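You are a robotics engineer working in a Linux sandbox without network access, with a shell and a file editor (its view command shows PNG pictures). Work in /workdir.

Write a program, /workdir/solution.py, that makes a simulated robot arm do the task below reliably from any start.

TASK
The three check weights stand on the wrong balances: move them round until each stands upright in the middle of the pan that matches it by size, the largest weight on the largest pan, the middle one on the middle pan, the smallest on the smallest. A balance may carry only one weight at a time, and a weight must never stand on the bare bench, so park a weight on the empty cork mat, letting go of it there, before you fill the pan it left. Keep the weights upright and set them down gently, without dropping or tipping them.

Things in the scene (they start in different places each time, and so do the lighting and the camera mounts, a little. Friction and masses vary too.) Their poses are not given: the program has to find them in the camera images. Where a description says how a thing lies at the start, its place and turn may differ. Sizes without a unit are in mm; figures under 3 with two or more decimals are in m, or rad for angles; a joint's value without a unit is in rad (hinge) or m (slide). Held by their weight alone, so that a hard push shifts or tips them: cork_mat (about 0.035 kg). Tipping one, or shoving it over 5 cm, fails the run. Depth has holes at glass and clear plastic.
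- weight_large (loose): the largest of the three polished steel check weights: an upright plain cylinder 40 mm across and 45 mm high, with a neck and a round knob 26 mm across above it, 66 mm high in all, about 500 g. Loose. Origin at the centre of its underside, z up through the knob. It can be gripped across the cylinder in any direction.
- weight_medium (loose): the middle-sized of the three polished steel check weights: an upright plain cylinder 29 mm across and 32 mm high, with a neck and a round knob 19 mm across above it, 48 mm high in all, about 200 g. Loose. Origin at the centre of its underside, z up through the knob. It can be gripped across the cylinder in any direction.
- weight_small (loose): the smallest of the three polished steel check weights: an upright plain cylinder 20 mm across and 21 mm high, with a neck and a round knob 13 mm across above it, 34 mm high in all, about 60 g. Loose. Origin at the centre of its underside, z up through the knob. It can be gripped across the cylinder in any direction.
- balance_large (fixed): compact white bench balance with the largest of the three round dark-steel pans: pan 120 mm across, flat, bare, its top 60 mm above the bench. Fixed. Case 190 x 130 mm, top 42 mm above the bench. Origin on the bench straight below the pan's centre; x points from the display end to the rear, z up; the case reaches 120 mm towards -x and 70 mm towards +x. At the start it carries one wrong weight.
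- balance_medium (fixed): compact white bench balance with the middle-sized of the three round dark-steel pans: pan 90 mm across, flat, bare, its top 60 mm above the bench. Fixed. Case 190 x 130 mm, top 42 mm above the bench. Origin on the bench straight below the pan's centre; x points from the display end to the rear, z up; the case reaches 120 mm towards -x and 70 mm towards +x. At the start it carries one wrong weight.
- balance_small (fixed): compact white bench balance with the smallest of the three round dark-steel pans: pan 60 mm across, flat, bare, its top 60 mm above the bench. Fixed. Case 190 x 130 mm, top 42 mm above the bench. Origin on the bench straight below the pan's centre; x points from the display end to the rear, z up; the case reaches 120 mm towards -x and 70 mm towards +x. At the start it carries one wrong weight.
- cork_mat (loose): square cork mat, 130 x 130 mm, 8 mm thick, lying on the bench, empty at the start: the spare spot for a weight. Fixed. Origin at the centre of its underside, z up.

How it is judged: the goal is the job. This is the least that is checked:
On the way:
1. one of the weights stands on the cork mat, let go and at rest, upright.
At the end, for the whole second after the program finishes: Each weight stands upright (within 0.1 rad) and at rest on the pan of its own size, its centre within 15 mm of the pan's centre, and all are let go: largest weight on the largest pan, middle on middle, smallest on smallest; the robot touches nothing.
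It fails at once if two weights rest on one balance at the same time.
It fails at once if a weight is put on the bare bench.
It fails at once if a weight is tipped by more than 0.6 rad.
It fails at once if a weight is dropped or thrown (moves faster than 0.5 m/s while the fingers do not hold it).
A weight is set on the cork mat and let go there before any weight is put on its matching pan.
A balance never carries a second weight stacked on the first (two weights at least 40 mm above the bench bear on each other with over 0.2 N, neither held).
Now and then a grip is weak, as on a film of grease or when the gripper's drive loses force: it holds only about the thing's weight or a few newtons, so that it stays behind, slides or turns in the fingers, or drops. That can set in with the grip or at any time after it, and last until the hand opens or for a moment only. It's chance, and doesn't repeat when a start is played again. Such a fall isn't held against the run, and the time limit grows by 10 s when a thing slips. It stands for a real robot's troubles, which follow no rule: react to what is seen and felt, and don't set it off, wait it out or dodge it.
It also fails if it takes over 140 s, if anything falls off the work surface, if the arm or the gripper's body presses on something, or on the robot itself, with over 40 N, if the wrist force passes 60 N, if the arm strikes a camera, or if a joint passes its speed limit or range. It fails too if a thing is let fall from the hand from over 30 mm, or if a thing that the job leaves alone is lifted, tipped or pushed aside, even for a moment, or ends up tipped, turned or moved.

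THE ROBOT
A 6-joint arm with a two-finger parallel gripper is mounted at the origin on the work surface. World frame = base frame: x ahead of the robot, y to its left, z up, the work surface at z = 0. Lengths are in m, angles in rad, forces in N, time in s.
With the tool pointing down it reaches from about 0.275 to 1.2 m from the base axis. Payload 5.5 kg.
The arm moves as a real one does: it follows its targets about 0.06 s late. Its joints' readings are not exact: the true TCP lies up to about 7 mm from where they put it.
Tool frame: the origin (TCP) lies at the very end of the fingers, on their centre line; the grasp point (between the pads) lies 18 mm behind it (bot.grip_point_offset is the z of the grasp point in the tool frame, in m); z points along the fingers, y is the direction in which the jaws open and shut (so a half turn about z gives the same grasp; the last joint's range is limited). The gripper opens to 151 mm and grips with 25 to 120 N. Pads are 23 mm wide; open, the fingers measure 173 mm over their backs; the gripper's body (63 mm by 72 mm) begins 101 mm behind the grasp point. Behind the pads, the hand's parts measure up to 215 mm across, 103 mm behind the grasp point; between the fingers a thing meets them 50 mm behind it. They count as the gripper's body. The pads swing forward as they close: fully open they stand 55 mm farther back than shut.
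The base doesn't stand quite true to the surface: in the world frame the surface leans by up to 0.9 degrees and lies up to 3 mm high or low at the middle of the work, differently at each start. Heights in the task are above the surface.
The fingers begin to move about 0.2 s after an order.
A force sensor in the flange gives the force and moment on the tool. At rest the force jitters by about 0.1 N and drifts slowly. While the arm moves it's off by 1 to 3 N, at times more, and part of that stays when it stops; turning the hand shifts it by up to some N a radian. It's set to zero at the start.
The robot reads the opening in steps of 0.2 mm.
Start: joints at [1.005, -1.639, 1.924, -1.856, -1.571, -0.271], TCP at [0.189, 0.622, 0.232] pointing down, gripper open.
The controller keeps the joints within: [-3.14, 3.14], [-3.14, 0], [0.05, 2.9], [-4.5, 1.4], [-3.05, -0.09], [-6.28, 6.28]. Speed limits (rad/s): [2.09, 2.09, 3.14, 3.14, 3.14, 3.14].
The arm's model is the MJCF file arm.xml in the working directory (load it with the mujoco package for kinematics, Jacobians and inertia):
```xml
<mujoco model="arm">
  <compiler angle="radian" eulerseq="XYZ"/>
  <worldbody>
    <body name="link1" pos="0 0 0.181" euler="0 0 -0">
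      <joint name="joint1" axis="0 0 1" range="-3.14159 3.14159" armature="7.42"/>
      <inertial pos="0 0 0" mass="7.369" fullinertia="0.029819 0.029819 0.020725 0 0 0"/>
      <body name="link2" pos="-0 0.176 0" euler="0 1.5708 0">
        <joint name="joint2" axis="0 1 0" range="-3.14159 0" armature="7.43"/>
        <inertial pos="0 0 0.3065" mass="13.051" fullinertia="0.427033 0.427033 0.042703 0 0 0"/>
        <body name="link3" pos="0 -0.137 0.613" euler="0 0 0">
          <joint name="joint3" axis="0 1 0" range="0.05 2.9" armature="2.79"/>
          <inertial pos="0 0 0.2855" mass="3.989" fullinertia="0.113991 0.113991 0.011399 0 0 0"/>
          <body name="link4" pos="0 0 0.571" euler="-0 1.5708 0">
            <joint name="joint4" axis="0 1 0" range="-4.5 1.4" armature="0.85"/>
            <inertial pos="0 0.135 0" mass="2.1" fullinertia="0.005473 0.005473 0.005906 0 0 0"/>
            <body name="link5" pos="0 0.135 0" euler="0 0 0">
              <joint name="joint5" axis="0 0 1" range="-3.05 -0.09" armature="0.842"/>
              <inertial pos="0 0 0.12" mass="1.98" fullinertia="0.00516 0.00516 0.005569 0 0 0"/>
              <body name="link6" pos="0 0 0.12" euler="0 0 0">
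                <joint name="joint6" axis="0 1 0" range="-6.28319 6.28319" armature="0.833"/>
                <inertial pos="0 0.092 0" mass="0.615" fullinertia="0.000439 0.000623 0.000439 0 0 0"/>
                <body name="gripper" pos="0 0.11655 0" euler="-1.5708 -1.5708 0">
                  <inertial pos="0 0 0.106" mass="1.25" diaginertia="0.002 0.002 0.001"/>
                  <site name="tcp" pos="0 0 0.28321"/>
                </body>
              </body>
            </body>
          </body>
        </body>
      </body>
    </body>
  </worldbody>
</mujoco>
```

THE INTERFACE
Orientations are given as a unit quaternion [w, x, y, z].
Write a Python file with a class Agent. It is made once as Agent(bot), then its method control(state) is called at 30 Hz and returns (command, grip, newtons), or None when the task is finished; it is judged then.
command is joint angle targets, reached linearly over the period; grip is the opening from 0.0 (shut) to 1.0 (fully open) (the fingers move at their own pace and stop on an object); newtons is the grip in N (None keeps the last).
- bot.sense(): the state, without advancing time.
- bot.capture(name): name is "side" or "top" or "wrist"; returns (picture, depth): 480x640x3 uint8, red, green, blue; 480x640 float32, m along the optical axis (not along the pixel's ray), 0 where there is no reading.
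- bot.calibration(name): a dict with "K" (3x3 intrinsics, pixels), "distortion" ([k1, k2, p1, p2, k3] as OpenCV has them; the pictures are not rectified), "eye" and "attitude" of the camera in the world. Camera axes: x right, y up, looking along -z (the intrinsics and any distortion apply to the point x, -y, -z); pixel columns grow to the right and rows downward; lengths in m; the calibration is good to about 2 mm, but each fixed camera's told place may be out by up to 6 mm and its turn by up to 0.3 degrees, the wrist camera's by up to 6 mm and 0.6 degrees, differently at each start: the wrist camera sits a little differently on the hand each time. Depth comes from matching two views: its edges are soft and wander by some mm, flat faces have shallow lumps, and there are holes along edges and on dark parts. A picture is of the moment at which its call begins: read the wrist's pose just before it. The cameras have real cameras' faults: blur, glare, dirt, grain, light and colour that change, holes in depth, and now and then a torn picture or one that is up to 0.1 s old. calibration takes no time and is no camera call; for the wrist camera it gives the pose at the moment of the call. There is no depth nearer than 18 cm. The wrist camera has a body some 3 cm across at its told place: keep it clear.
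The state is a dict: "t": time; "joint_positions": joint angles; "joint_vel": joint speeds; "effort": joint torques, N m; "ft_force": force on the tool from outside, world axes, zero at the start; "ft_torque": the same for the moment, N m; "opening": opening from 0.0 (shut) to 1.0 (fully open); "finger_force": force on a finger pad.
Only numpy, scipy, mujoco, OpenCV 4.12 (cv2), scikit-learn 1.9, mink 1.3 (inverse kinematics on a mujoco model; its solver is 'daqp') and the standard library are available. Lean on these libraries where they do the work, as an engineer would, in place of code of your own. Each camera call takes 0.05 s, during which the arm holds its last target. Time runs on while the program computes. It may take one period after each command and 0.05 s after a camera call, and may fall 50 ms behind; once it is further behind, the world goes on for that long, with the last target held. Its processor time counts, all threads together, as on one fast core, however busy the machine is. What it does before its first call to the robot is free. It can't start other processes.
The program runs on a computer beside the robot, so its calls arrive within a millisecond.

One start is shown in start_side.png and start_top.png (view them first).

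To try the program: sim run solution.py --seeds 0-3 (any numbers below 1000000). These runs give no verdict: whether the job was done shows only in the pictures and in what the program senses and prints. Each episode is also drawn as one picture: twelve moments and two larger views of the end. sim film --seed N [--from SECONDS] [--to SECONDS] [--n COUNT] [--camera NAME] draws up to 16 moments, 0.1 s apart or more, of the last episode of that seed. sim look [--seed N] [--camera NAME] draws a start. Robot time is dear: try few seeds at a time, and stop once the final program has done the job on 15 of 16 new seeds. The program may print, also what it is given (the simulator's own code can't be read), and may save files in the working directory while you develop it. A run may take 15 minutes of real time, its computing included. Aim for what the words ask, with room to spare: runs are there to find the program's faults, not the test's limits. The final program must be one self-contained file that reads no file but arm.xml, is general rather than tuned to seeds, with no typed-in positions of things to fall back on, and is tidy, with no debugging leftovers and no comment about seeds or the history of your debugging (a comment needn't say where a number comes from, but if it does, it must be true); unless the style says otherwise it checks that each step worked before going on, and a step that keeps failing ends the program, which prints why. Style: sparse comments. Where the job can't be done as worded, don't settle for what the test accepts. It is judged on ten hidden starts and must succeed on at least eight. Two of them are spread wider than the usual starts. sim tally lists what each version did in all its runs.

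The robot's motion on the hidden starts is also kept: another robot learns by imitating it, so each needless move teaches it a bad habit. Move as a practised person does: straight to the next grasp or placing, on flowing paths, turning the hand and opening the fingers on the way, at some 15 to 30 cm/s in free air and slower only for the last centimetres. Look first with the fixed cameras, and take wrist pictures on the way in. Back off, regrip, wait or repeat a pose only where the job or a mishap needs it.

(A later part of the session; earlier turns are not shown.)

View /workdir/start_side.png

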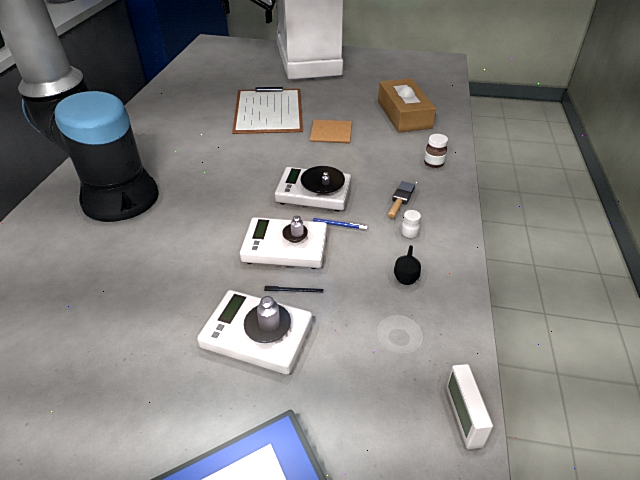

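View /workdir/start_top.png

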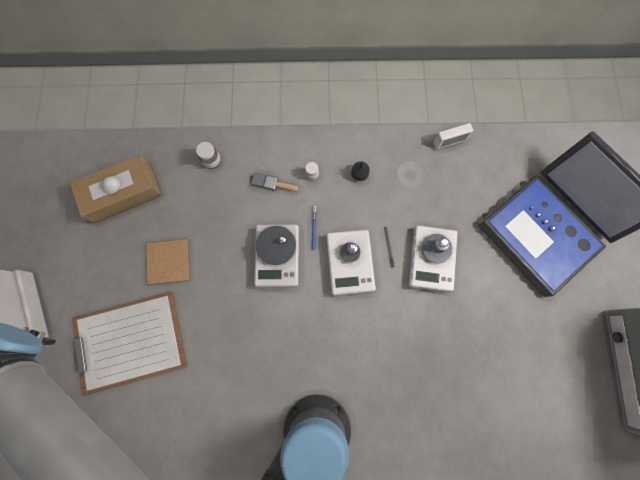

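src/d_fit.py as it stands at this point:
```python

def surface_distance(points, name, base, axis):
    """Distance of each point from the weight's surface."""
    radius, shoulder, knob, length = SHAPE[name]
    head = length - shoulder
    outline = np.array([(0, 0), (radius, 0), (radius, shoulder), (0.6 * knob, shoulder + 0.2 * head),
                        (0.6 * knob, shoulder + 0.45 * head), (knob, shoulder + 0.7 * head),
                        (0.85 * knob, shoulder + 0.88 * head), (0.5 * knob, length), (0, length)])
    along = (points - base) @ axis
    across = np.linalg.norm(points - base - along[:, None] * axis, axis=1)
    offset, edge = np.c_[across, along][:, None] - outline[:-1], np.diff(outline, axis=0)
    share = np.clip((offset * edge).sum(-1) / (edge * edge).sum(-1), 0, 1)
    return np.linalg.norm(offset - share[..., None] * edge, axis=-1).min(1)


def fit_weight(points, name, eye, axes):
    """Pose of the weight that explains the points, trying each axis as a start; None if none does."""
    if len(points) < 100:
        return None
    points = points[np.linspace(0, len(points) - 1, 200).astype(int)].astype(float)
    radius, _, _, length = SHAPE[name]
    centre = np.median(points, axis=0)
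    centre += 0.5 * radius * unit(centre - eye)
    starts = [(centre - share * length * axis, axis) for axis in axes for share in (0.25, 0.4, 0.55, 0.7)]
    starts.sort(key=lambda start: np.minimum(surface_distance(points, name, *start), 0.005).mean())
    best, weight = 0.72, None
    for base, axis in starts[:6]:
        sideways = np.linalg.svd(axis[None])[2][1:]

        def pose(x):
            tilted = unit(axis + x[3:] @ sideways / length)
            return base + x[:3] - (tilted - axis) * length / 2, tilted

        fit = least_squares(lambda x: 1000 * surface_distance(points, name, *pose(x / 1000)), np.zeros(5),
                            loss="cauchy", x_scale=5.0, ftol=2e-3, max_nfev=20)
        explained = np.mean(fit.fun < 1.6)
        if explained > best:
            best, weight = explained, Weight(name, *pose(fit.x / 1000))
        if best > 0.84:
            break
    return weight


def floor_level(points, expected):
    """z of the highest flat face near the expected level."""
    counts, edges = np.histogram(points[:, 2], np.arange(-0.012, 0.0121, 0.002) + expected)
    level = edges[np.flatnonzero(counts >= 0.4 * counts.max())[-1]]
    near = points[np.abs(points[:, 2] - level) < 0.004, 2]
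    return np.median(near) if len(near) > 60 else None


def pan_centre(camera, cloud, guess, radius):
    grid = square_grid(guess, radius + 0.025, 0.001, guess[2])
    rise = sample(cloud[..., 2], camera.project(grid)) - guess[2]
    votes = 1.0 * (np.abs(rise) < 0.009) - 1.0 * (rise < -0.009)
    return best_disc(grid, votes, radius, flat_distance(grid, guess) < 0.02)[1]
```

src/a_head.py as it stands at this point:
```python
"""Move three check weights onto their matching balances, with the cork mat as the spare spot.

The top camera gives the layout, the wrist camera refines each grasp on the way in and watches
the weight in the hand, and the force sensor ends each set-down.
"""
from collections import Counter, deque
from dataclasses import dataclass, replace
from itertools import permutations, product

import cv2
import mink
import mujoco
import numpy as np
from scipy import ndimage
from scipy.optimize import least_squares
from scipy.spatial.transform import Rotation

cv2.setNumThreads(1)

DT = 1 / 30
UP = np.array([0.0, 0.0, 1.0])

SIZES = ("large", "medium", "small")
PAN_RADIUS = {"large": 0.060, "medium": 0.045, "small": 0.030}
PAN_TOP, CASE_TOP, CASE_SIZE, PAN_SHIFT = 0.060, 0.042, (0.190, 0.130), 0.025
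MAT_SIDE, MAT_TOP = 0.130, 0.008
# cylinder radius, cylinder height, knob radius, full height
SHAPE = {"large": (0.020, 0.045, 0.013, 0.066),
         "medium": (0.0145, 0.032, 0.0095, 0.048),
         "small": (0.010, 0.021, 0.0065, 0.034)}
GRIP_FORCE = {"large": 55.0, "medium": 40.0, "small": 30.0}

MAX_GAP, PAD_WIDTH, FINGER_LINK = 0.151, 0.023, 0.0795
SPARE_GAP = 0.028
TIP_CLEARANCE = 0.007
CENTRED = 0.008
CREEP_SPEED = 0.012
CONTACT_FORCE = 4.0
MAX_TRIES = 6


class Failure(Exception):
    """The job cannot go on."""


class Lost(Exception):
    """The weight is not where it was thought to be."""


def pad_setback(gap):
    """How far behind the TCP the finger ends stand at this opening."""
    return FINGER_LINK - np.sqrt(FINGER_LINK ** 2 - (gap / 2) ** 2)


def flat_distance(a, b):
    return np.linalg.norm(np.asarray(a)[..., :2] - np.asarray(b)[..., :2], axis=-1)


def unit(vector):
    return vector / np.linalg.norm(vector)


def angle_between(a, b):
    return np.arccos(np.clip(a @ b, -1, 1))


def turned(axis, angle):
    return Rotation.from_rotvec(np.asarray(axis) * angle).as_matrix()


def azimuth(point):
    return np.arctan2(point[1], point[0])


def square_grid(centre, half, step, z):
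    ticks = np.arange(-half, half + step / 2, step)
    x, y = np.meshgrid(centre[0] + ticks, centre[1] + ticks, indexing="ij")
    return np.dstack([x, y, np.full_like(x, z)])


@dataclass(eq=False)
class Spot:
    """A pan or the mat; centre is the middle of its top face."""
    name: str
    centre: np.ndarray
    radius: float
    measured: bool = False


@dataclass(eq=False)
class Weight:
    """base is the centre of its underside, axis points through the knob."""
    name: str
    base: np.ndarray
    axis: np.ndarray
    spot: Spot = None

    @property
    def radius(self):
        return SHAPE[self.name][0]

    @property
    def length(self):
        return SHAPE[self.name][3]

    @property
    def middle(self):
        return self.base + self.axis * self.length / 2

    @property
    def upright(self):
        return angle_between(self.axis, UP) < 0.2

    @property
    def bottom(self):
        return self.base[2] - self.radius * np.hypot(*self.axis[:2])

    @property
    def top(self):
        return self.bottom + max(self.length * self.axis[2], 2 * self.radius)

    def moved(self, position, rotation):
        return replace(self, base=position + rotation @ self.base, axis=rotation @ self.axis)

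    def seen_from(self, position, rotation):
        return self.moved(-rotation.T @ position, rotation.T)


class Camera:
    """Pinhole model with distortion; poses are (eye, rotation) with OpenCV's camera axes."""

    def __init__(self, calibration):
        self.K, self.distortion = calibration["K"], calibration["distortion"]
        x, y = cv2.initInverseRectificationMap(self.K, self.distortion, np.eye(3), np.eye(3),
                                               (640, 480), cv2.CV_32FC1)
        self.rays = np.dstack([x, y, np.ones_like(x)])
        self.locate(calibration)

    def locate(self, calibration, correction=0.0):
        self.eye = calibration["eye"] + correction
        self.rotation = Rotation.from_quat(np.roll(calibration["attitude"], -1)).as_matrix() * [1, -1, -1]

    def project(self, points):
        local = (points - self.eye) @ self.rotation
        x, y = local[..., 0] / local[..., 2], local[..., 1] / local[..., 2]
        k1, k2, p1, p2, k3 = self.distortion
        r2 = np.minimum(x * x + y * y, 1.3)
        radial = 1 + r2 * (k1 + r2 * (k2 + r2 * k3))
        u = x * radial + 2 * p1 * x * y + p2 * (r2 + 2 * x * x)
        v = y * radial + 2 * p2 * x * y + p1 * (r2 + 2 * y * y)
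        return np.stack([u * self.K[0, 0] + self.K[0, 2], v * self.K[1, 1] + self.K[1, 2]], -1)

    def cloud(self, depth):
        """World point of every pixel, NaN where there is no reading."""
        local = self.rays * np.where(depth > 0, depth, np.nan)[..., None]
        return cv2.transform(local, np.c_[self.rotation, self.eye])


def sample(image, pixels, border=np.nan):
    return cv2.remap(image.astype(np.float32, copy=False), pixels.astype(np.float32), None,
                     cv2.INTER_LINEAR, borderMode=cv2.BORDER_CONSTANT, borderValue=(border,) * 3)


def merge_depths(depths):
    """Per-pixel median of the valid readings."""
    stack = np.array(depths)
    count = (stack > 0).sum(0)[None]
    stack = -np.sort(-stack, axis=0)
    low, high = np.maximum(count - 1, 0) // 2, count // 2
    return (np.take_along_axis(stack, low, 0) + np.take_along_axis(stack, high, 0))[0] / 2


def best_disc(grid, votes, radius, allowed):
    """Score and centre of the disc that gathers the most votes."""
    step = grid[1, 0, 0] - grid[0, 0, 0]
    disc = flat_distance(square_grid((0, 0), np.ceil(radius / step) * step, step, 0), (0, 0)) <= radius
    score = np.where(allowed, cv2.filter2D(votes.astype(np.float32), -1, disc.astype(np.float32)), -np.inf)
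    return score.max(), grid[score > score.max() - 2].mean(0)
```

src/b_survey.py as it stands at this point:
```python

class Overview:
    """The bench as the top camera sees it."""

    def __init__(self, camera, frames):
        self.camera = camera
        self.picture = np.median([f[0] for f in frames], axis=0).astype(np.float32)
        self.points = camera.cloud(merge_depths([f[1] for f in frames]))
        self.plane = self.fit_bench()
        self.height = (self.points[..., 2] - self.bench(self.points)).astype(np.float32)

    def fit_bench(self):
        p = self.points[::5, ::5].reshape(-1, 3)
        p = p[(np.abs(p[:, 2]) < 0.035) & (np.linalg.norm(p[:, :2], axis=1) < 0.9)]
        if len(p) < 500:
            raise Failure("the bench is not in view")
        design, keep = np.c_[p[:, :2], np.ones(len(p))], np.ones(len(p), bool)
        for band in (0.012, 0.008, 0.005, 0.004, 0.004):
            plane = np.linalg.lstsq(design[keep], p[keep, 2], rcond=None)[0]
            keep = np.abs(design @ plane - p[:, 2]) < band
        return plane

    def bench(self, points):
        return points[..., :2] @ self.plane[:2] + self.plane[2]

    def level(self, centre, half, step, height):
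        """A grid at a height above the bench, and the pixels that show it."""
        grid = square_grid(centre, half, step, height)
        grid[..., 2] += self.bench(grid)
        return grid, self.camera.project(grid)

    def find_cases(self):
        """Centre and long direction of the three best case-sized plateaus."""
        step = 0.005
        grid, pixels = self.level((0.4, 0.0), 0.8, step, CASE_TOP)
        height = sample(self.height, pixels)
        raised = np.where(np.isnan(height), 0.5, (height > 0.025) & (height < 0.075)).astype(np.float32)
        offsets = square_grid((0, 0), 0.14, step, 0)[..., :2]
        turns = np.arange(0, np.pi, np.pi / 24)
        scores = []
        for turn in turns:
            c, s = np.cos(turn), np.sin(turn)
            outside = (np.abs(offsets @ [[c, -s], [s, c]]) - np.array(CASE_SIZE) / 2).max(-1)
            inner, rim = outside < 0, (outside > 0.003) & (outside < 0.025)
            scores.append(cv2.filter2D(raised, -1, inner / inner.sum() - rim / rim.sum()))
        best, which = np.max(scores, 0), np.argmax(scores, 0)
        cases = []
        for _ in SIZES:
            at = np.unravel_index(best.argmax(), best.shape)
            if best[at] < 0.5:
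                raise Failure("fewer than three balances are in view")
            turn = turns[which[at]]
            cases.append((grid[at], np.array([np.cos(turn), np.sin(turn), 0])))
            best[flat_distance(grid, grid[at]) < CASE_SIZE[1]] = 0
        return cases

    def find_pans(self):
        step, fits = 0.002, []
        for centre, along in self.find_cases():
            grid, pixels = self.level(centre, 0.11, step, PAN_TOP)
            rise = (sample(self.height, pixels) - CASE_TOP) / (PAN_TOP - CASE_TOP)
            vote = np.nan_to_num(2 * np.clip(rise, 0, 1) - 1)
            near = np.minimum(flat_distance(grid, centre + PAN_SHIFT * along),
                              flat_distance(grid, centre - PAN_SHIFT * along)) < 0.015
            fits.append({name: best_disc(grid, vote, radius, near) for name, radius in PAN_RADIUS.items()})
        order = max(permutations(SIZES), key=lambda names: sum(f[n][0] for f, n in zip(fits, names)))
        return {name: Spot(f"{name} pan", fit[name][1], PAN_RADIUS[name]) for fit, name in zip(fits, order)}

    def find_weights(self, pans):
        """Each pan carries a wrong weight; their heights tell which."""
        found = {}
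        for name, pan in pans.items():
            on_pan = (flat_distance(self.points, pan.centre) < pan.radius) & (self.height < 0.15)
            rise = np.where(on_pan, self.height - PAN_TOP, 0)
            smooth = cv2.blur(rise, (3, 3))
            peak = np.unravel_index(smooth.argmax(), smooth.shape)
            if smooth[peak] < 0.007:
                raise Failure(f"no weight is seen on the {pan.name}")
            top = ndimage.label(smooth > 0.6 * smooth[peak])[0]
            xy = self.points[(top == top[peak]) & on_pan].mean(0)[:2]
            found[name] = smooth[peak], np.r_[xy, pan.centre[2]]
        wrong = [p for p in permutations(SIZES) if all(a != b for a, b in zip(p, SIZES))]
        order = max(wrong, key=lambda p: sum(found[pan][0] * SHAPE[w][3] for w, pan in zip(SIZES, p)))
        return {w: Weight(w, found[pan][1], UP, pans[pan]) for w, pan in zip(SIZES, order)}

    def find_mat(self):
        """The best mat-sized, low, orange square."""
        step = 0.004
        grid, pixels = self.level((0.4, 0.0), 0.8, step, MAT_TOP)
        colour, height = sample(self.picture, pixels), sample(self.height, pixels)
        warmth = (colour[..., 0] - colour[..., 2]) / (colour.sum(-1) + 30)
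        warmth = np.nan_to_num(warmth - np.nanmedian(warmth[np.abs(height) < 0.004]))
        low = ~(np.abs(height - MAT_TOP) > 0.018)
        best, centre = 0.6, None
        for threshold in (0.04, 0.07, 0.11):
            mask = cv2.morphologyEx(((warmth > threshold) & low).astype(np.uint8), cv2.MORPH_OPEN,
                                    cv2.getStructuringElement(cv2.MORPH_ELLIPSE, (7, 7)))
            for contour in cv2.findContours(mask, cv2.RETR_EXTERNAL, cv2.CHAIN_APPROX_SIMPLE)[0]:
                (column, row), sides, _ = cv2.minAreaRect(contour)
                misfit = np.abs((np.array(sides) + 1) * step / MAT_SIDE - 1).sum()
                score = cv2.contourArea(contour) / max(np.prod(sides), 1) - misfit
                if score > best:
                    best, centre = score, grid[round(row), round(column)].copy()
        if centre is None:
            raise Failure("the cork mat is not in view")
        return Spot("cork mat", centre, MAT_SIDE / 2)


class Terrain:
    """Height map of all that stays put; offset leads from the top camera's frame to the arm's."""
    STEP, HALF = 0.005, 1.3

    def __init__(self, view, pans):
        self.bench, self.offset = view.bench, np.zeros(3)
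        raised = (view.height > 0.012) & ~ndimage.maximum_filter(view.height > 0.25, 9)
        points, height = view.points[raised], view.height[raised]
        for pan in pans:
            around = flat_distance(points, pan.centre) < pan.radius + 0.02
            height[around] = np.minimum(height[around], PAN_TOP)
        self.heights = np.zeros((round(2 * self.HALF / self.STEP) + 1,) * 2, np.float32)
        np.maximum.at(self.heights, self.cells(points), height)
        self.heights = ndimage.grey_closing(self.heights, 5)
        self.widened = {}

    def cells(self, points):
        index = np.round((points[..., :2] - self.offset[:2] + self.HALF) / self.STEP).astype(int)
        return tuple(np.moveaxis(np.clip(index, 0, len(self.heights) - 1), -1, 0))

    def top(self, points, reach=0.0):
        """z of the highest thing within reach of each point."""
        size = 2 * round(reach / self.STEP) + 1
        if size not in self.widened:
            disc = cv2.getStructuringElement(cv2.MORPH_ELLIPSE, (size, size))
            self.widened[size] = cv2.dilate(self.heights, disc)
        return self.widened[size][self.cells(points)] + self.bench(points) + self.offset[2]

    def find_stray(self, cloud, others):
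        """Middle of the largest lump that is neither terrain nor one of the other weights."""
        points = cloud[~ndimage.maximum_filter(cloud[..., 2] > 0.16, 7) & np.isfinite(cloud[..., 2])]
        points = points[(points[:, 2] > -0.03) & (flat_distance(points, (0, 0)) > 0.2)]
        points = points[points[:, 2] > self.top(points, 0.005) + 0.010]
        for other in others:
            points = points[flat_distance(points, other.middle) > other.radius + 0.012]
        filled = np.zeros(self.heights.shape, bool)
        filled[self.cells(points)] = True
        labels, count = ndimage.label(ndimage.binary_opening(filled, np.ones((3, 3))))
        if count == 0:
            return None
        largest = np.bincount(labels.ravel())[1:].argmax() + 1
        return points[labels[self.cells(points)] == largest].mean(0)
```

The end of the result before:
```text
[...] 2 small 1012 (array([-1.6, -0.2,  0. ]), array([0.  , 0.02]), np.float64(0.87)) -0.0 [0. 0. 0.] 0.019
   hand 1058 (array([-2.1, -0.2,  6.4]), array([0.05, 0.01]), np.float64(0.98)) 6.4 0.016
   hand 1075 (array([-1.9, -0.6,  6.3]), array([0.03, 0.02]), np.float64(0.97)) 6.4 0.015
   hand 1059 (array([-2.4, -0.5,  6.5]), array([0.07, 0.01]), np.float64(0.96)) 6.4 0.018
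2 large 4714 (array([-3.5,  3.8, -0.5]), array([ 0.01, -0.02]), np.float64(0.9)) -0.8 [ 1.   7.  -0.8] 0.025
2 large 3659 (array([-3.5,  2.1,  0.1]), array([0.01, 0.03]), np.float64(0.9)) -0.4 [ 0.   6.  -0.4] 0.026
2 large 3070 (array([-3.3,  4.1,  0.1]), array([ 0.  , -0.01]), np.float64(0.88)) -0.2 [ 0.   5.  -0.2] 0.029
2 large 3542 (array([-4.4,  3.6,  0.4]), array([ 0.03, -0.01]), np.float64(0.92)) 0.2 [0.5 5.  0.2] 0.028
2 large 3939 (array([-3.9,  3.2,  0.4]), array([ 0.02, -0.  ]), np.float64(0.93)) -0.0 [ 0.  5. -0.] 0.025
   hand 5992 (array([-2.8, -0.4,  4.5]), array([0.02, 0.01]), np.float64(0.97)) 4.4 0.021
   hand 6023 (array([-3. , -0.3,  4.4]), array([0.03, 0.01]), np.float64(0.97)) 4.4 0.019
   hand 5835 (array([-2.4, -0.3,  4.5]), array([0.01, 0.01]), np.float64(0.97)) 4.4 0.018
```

```bash
cd /workdir; sed -i 's/best, weight = 0.72, None/best, weight = 0.7, None/; s/fit.fun < 1.6/fit.fun < 2.0/; s/if best > 0.84:/if best > 0.85:/' src/d_fit.py
cat > src/f_agent.py <<'E'

class Agent:
    def __init__(self, bot):
        self.bot, self.arm = bot, Arm()
        self.script = self.run()
        self.gap, self.newtons = MAX_GAP, None
        self.lifts = deque(maxlen=10)
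        self.shift = np.zeros(3)
        self.hold = None
        self.parked = False

    def control(self, state):
        self.state = state
        self.lifts.append(state["ft_force"][2])
        try:
            return next(self.script, None)
        except Failure as reason:
            print(f"Stopped: {reason}")
            return None

    # ---- the job

    def run(self):
        self.survey()
        tries = Counter()
        while move := self.next_move():
            weight, spot = move
            tries[weight] += 1
            if tries[weight] > MAX_TRIES:
                raise Failure(f"moving the {weight.name} weight keeps failing")
            try:
                yield from self.reach(weight)
                if (yield from self.grip(weight)):
                    yield from self.carry(weight, spot)
            except Lost as reason:
                print(f"Looking for the {weight.name} weight: {reason}")
                yield from self.search(weight)
        yield from self.follow(self.straight(np.r_[self.position[:2], weight.top + 0.04]))
        print("Each weight stands in the middle of its own pan.")

    def next_move(self):
        """The next (weight, spot), or None when all are home."""
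        spots = {weight: weight.spot for weight in self.weights}
        for weight in self.weights:
            if weight.spot is None or not weight.upright:
                taken = [spot for other, spot in spots.items() if other is not weight]
                home = [self.pans[weight.name]] if self.parked else []
                return weight, next(s for s in [*home, self.mat, *self.pans.values()] if s not in taken)
        astray = [w for w in self.weights
                  if w.spot is not self.pans[w.name] or flat_distance(w.base, w.spot.centre) > CENTRED]
        for weight in astray:
            pan = self.pans[weight.name]
            if self.parked and (weight.spot is pan or pan not in spots.values()):
                return weight, pan
        return (min(astray, key=self.round_trip), self.mat) if astray else None

    def round_trip(self, first):
        """Length of the whole job when this weight is the one to be parked."""
        stops, freed = [self.position, first.base, self.mat.centre], first.spot
        for _ in SIZES:
            weight = next((w for w in self.weights if self.pans[w.name] is freed), first)
            if weight is first:
                break
            stops += [weight.base, freed.centre]
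            freed = weight.spot
        stops += [self.mat.centre, self.pans[first.name].centre]
        return flat_distance(stops[1:], stops[:-1]).sum()

    def reach(self, weight):
        """Bring the open fingers round the weight, correcting the aim from wrist pictures."""
        gap = 2 * weight.radius + SPARE_GAP
        goal, attitude = self.clearest((upright_grasps if weight.upright else lying_grasps)(weight), gap)
        grasp = goal - weight.base
        gate = weight.top - goal[2] + 0.004
        marks, sightings = [gate + 0.085, gate + 0.045, gate + 0.025], []

        def confirmed():
            return any(np.linalg.norm(s.middle - sightings[-1].middle) < 0.004 for s in sightings[:-1])

        def look():
            seen = self.sight(weight)
            if seen and angle_between(seen.axis, weight.axis) < 0.3:
                sightings.append(seen)
                self.shift = seen.base + grasp - goal

        def watch(left):
            if left < gate + 0.1 and self.gap > gap or self.gap < gap or self.gap == MAX_GAP:
                self.gap = gap
            if confirmed():
                if left < 0.004:
                    self.gap, self.newtons = 0.0, GRIP_FORCE[weight.name]
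                return self.touching(4 * CONTACT_FORCE)
            if marks and left < marks[0]:
                del marks[0]
                look()
            return left < gate + 0.02 and not confirmed()

        arrived = yield from self.follow(self.route(goal, attitude, gap / 2 + 0.02), watch)
        if not arrived and not confirmed():
            yield from self.wait(0.1)
            for _ in range(4):
                if not confirmed():
                    look()
            if not confirmed():
                raise Lost("it is not seen where it was")
            path = self.route(sightings[-1].base + grasp, attitude, gap / 2 + 0.02)
            arrived = yield from self.follow(path, watch)
        self.note(weight, sightings[-1])
        if not arrived:
            raise Lost("the hand met something on the way to it")

    def grip(self, weight):
        """Shut the fingers; True if they hold the cylinder firmly."""
        self.gap, self.newtons = 0.0, GRIP_FORCE[weight.name]
        firm = 0
        for _ in range(45):
            yield self.command()
            firm = firm + 1 if self.state["finger_force"] > 0.7 * self.newtons else 0
            if firm == 2:
                break
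        if abs(self.opening() - 2 * weight.radius + 0.002) > 0.004:
            raise Lost("the fingers did not close on its cylinder")
        if firm < 2:
            print(f"The grip on the {weight.name} weight is weak; gripping again.")
            yield from self.release(weight)
            return False
        self.hold = weight.seen_from(self.position, self.attitude)
        self.hold.base[1] = 0.0
        return True

    def carry(self, weight, spot):
        """Take the held weight to the spot; put it back if it slips on lifting."""
        source, lift_off = weight.spot, self.position.copy()
        target = spot.centre
        for _ in range(MAX_TRIES):
            if (yield from self.set_down(weight, target)):
                break
            yield from self.wait(0.1)
            self.hold = self.check_hold(weight) or self.check_hold(weight) or self.check_hold(weight)
            if self.hold is None or self.opening() < 0.004:
                self.hold = None
                if flat_distance(self.position, lift_off) > 0.02:
                    weight.base = np.r_[self.position[:2], self.terrain.top(self.position)]
                raise Lost("it slipped out of the fingers")
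            print(f"The {weight.name} weight has slipped in the fingers.")
            if source and weight.upright and flat_distance(self.position, lift_off) < 0.04:
                target = weight.base
        else:
            raise Failure(f"the {weight.name} weight keeps slipping")
        weight.base, weight.axis = target.copy(), UP
        yield from self.release(weight)
        seen = self.sight(weight) or self.sight(weight) or self.sight(weight)
        if not (seen and seen.upright):
            raise Lost("it is not standing where it was set down")
        self.note(weight, seen)
        self.parked |= weight.spot is self.mat

    def set_down(self, weight, target):
        """Carry to the target and lower until it bears the weight; False if the weight slips on the way."""
        hold, width = self.hold, self.opening()
        goal, attitude = self.clearest(self.placings(target), width + SPARE_GAP)
        margin = 0.003 if self.spot_at(target) in (None, *(s for s in self.spots if s.measured)) else 0.006
        hang = max(hold.base[2], 0) + (0.0 if weight.upright else 0.02)
        path = self.route(goal + margin * UP, attitude, 0.04, hang, weight, CREEP_SPEED)
        marks = [path.left[0] - 0.012, 0.045] if path.left[0] > 0.1 else []

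        def slipped():
            return abs(self.opening() - width) > 0.0025

        def watch(left):
            if marks and left < marks[0]:
                del marks[0]
                seen = self.check_hold(weight) or self.check_hold(weight)
                if not seen or np.linalg.norm(seen.middle - hold.middle) > 0.004:
                    return True
                if angle_between(seen.axis, hold.axis) > 0.17:
                    return True
            return slipped() or left < 0.03 and self.touching(2 * CONTACT_FORCE)

        if not (yield from self.follow(path, watch)):
            return self.position[2] < goal[2] + 0.03 and self.touching(CONTACT_FORCE) and not slipped()
        while not self.touching(CONTACT_FORCE):
            if self.position[2] < goal[2] - 0.012:
                raise Failure(f"nothing is felt under the {weight.name} weight")
            self.position = self.position - CREEP_SPEED * DT * UP
            yield self.command()
        self.position = self.tool()[0]
        return True

    def placings(self, target):
        """(TCP, attitude, cost) of the ways to stand the held weight on the target."""
        axis = self.attitude @ self.hold.axis
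        swing = np.cross(axis, UP)
        righted = turned(unit(swing + 1e-12), angle_between(axis, UP)) @ self.attitude
        if angle_between(righted[:, 2], -UP) > 1.4:
            raise Failure(f"the {self.hold.name} weight has turned too far in the fingers to be stood up")
        options = []
        for turn in np.radians(range(-180, 180, 15)):
            attitude = turned(UP, azimuth(target) - azimuth(self.position) + turn) @ righted
            options.append((target - attitude @ self.hold.base, attitude, abs(turn)))
        return options

    def release(self, weight):
        self.gap, self.hold = 2 * weight.radius + SPARE_GAP, None
        for _ in range(60):
            yield self.command()
            if self.opening() > 2 * weight.radius + 0.012:
                return
        raise Failure("the fingers do not open")

    def search(self, weight):
        """Find a lost weight: under the hand, else nearby, else from the top camera with the arm aside."""
        others = [w for w in self.weights if w is not weight]
        self.gap = 2 * weight.radius + 2 * SPARE_GAP
        yield from self.wait(0.4)
        if (yield from self.inspect(weight, weight.middle, weight.bottom)):
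            return
        for aside in (False, True, True):
            if aside:
                yield from self.follow(self.route(*self.home, 0.06))
                cloud = self.top.cloud(merge_depths([self.bot.capture("top")[1] for _ in range(3)]))
                cloud += self.terrain.offset
            else:
                yield from self.hover(self.position, 0.2)
                cloud = self.snapshot()[0]
            middle = self.terrain.find_stray(cloud, others)
            if middle is not None:
                floor = self.terrain.top(middle)
                yield from self.hover(middle, floor + weight.length + 0.03)
                if (yield from self.inspect(weight, middle, floor)):
                    return
        raise Failure(f"the {weight.name} weight cannot be found")

    def hover(self, point, z):
        z = max(z, self.obstacles(point, 0.07) + 0.02)
        yield from self.follow(self.route(np.r_[point[:2], z], pointing_down(azimuth(point)), 0.06))
        yield from self.wait(0.1)

    def inspect(self, weight, middle, floor):
        """True once two pictures show the weight at rest near middle, standing or lying."""
        axes = [UP, *(turned(UP, turn)[:, 0] for turn in np.radians(range(0, 360, 30)))]
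        before, misses = None, 0
        for _ in range(25):
            seen = self.measure(weight.name, middle, floor, weight.length / 2 + 0.025, axes)
            if seen and before and np.linalg.norm(seen.base - before.base) < 0.002:
                self.note(weight, seen)
                return True
            if seen:
                before, middle = seen, seen.middle
            elif (misses := misses + 1) == 2:
                break
            yield from self.wait(0.15)
        return False

    # ---- seeing

    def survey(self):
        self.top, self.wrist = (Camera(self.bot.calibration(name)) for name in ("top", "wrist"))
        self.arm.planned.update(self.state["joint_positions"])
        self.position, self.attitude = self.home = self.tool()
        errors = [mount_error(self.wrist, self.home, self.opening(), self.bot.capture("wrist")[0])
                  for _ in range(3)]
        errors = [error for error in errors if error is not None]
        self.mount = np.median(errors, axis=0) if errors else np.zeros(3)
        for tries_left in (2, 1, 0):
            try:
                view = Overview(self.top, [self.bot.capture("top") for _ in range(3)])
                self.pans, self.mat = view.find_pans(), view.find_mat()
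                self.weights = view.find_weights(self.pans)
                break
            except Failure:
                if not tries_left:
                    raise
        self.spots = [*self.pans.values(), self.mat]
        self.terrain = Terrain(view, self.pans.values())

    def snapshot(self):
        """Wrist point cloud and the tool pose it was taken from."""
        position, attitude = self.arm.pose(self.bot.sense()["joint_positions"])
        self.wrist.locate(self.bot.calibration("wrist"), -attitude @ self.mount)
        return self.wrist.cloud(self.bot.capture("wrist")[1]), position, attitude

    def sight(self, weight):
        reach = weight.radius + 0.028 if weight.upright else weight.length / 2 + 0.02
        return self.measure(weight.name, weight.middle, weight.bottom, reach, [weight.axis])

    def measure(self, name, middle, floor, reach, axes):
        """The weight that rests within reach of middle, from one wrist picture; None if none is seen."""
        cloud, position, attitude = self.snapshot()
        points = cloud[flat_distance(cloud, middle) < reach]
        local, gap = (points - position) @ attitude, self.opening()
        fingers = (local[:, 2] < 0.004 - pad_setback(gap)) & (np.abs(local[:, 1]) > gap / 2 - 0.004)
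        higher = self.terrain.top(points, 0.005) > floor + 0.012
        points = points[~fingers & ~higher & (points[:, 2] < floor + SHAPE[name][3] + 0.015)]
        floor = floor_level(points, floor)
        if floor is None:
            return None
        seen = fit_weight(points[points[:, 2] > floor + 0.004], name, self.wrist.eye, axes)
        if seen is None or not (seen.upright or abs(seen.axis[2]) < 0.3):
            return None
        axis = UP if seen.upright else unit(seen.axis * [1, 1, 0])
        base = np.r_[(seen.middle - axis * seen.length / 2)[:2], floor + (0 if seen.upright else seen.radius)]
        seen = Weight(name, base, axis)
        self.cloud = cloud
        return seen

    def note(self, weight, seen):
        """Record a sighting, and on the first one at a spot correct the spot and all not yet seen close up."""
        weight.base, weight.axis = seen.base, seen.axis
        spot = weight.spot = self.spot_at(np.r_[seen.middle[:2], seen.bottom])
        if spot is None or spot.measured:
            return
        spot.measured = True
        if spot is self.mat:
            spot.centre = np.r_[spot.centre[:2], seen.bottom]
            return
        centre = pan_centre(self.wrist, self.cloud, np.r_[spot.centre[:2], seen.bottom], spot.radius)
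        correction, spot.centre = centre - spot.centre, centre
        self.terrain.offset = self.terrain.offset + correction
        for other in self.spots:
            if not other.measured:
                other.centre = other.centre + correction
        for other in self.weights:
            if other.spot and not other.spot.measured:
                other.base = other.base + correction

    def spot_at(self, point):
        return next((s for s in self.spots if flat_distance(point, s.centre) < s.radius + 0.008
                     and abs(point[2] - s.centre[2]) < 0.012), None)

    def check_hold(self, weight):
        """The weight between the fingers, in the tool frame; None if it is not seen there."""
        cloud, position, attitude = self.snapshot()
        points = cloud[flat_distance(cloud, position) < 0.07]
        local = (points[points[:, 2] > self.terrain.top(points, 0.01) + 0.008] - position) @ attitude
        local = local[(np.abs(local[:, 1]) < self.opening() / 2 - 0.002) & (np.abs(local[:, 2] + 0.01) < 0.065)]
        axes = [turned((0, 1, 0), turn) @ -UP for turn in np.radians(range(-90, 91, 30))]
        seen = fit_weight(local, weight.name, (self.wrist.eye - position) @ attitude, axes)
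        if seen:
            middle = seen.middle * [1, 0, 1]
            seen.axis = -UP if angle_between(seen.axis, -UP) < 0.08 else unit(seen.axis * [1, 0, 1])
            seen.base = middle - seen.axis * seen.length / 2
        return seen

    # ---- feeling

    def tool(self):
        return self.arm.pose(self.state["joint_positions"])

    def opening(self):
        return self.state["opening"] * MAX_GAP

    def touching(self, force):
        """Whether the upward force has just risen by this much."""
        return self.lifts[-1] - np.median(list(self.lifts)[:5]) > force

    # ---- moving

    def obstacles(self, points, reach, carried=None):
        """z of the highest thing, weights included, within reach of each point."""
        top = self.terrain.top(points, reach)
        for weight in self.weights:
            if weight is not carried:
                near = flat_distance(points, weight.middle) < reach + weight.radius
                top = np.where(near, np.maximum(top, weight.top), top)
        return top

    def clearest(self, options, gap):
        """The (TCP, attitude) that keeps the hand clear of its surroundings at the least cost."""
        outline = hand_outline(gap)
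        own = self.hold and next(w for w in self.weights if w.name == self.hold.name)

        def cost(option):
            tcp, attitude, own_cost = option
            points = tcp + outline @ attitude.T
            far = flat_distance(points, tcp) > 0.07
            top = np.where(far, self.obstacles(points, 0.01, own), self.terrain.top(points, 0.005))
            overlap = np.where(top > tcp[2] + 0.004, top + 0.006 - points[:, 2], 0).max()
            cramped = 0.4 - flat_distance(tcp - 0.4 * attitude[:, 2], (0, 0))
            return own_cost + 1000 * max(overlap, 0) + 40 * max(cramped, 0)

        return min(options, key=cost)[:2]

    def straight(self, goal, attitude=None, end_speed=0.0):
        attitude = self.attitude if attitude is None else attitude
        return Path(self.position[None], line(self.position, goal), goal[None], self.attitude, attitude, end_speed)

    def route(self, goal, attitude, reach, hang=0.0, carried=None, end_speed=0.0):
        """The shortest arch to the goal that clears what lies within reach of the way."""
        turn = Rotation.from_matrix(attitude @ self.attitude.T).magnitude()
        if flat_distance(self.position, goal) < 0.01 and turn < 0.3:
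            return self.straight(goal, attitude, end_speed)
        spare = hang + (0.04 if turn > 1.0 and carried else 0.008)
        start, end = (np.r_[p[:2], max(p[2] + 0.008, self.obstacles(p, reach, carried) + spare)]
                      for p in (self.position, goal))
        if start[2] > end[2] + 0.06 and start[2] < self.position[2] + 0.01:
            start, leads = self.position, [(end - self.position) * [0.4, 0.4, 0]]
        else:
            leads = []
        sizes = np.arange(0.04, 0.3, 0.015)
        arches = np.array([bezier(start, start + lead, end + size * UP, end, 60)
                           for lead in [*leads, *(sizes[:, None] * UP)] for size in sizes])
        away = np.minimum(flat_distance(arches, start), flat_distance(arches, end))
        needed = self.obstacles(arches, reach, carried) + hang + np.minimum(0.03, 0.3 * away)
        short = np.maximum(needed - arches[..., 2], 0).max(1)
        steps = np.diff(arches, axis=1)
        best = arches[np.argmin(np.linalg.norm(steps, axis=2).sum(1) + 100 * short)]
        crossing = CubicSpline(np.linspace(0, 1, len(best)), best)(np.linspace(0, 1, 400))
        return Path(line(self.position, start), crossing, line(end, goal), self.attitude, attitude, end_speed)

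    def follow(self, path, watch=None):
        """Run along the path, easing in self.shift; brake and return False if watch asks for it."""
        self.shift, easing, eased = np.zeros(3), np.zeros(3), np.zeros(3)
        tick, rate, braking = 0.0, 1.0, False
        while tick < path.last or np.linalg.norm(self.shift - eased) > 0.0003:
            braking = braking or bool(watch and watch(path.left[int(tick)]))
            if braking:
                rate -= 0.25
                if rate <= 0 or self.touching(CONTACT_FORCE):
                    return False
            tick = min(tick + rate, path.last)
            easing += 0.35 * (self.shift - easing)
            eased += 0.35 * (easing - eased)
            self.position, self.attitude = path.at(tick)
            self.position += eased
            yield self.command()
        return not braking

    def wait(self, seconds):
        for _ in range(round(seconds / DT)):
            yield self.command()

    def command(self):
        return self.arm.solve(self.position, self.attitude), self.gap / MAX_GAP, self.newtons
E
sed -i 's/^from scipy.optimize import/from scipy.interpolate import CubicSpline\nfrom scipy.optimize import/' src/a_head.py
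sed -i 's/return {w: Weight(w, found\[pan\]\[1\], UP, pans\[pan\]) for w, pan in zip(SIZES, order)}/return [Weight(w, found[pan][1], UP, pans[pan]) for w, pan in zip(SIZES, order)]/' src/b_survey.py
cat >> src/z_log.py <<'E'
    def note(s,w,seen):
        super().note(w,seen); print('  t=%.2f note'%s.state['t'],w.name,w.spot and w.spot.name,'up' if w.upright else w.axis.round(2),(w.base*1000).round(1),'off',w.spot and ((w.base-w.spot.centre)*1000).round(1))
    def measure(s,*a):
        r=super().measure(*a)
        if r is None: print('  t=%.2f measure None'%s.state['t'],a[0],'frame',len(LOG['frames'])-1)
        return r
    def check_hold(s,w):
        r=super().check_hold(w)
        if r is None or s.hold is None or np.linalg.norm(r.middle-s.hold.middle)>.0025 or angle_between(r.axis,s.hold.axis)>.1: print('  t=%.2f hold'%s.state['t'],r and ((r.base*1000).round(1),r.axis.round(2)),s.hold and (s.hold.base*1000).round(1),'frame',len(LOG['frames'])-1)
        return r
E
cat > build.sh <<'E'
cd /workdir; cat src/a_head.py src/b_survey.py src/c_mount.py src/d_fit.py src/e_motion.py src/f_agent.py > solution.py; cat solution.py src/z_log.py > dev.py
E
sh build.sh; sim run dev.py --seeds 3-4
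```

```text
seed 3: ran (28.65 s, 0.47 s of it while the program computed)
  peaks (forces smoothed over 0.04 s; joint_speed as a share of its limit): {'wrist_N': 10.34, 'joint_speed': 0.24}
  printed:
      t=3.73 note medium small pan up [540.7 354.9  60.7] off [-4.3 -4.1  0. ]
      t=8.93 note medium cork mat up [ 568.3 -304.4    6.6] off [ 0.3 -0.4  0. ]
      t=10.12 measure None small frame 11
      t=11.33 note small large pan up [ 476.8 -111.8   57.2] off [-31.2  13.2   0. ]
      t=15.13 note small small pan up [545.8 359.5  60.9] off [0.8 0.5 0.2]
      t=17.75 note large medium pan up [570.3 108.4  60.1] off [-3.7  3.4  0. ]
      t=20.35 note large large pan up [ 508.2 -125.1   58. ] off [ 0.2 -0.1  0.7]
      t=22.77 note medium cork mat up [ 567.8 -304.4    6.3] off [-0.2 -0.4 -0.3]
      t=26.27 note medium medium pan up [574.3 105.4  60.1] off [ 0.3  0.4 -0. ]
    Each weight stands in the middle of its own pan.
    log runs/r1799218314.397.pkl
seed 4: ran (29.33 s, 0.43 s of it while the program computed)
  peaks (forces smoothed over 0.04 s; joint_speed as a share of its limit): {'wrist_N': 9.82, 'joint_speed': 0.21}
  printed:
      t=3.73 note medium small pan up [547.8 358.6  61.9] off [ 2.3 -6.4  0. ]
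      t=7.67 note medium cork mat up [661.9 -59.9  10.2] off [0.4 0.1 0. ]
      t=10.28 note small large pan up [ 599.9 -342.7   63.7] off [ 7.4 20.3  0. ]
      t=15.28 note small small pan up [546.7 365.5  62.2] off [1.2 0.5 0.3]
      t=17.90 note large medium pan up [590.3 119.4  62. ] off [2.3 1.4 0. ]
      t=21.50 note large large pan up [ 593.  -363.1   63.8] off [ 0.5 -0.1  0.1]
      t=24.42 note medium cork mat up [661.1 -59.6  10.2] off [-0.4  0.4 -0. ]
      t=26.95 note medium medium pan up [588.9 118.1  62.1] off [0.9 0.1 0.1]
    Each weight stands in the middle of its own pan.
    log runs/r1799218314.402.pkl
seed 3 drawn, picture: /workdir/pics/film_11_3.png
seed 4 drawn, picture: /workdir/pics/film_11_4.png
2 run
```

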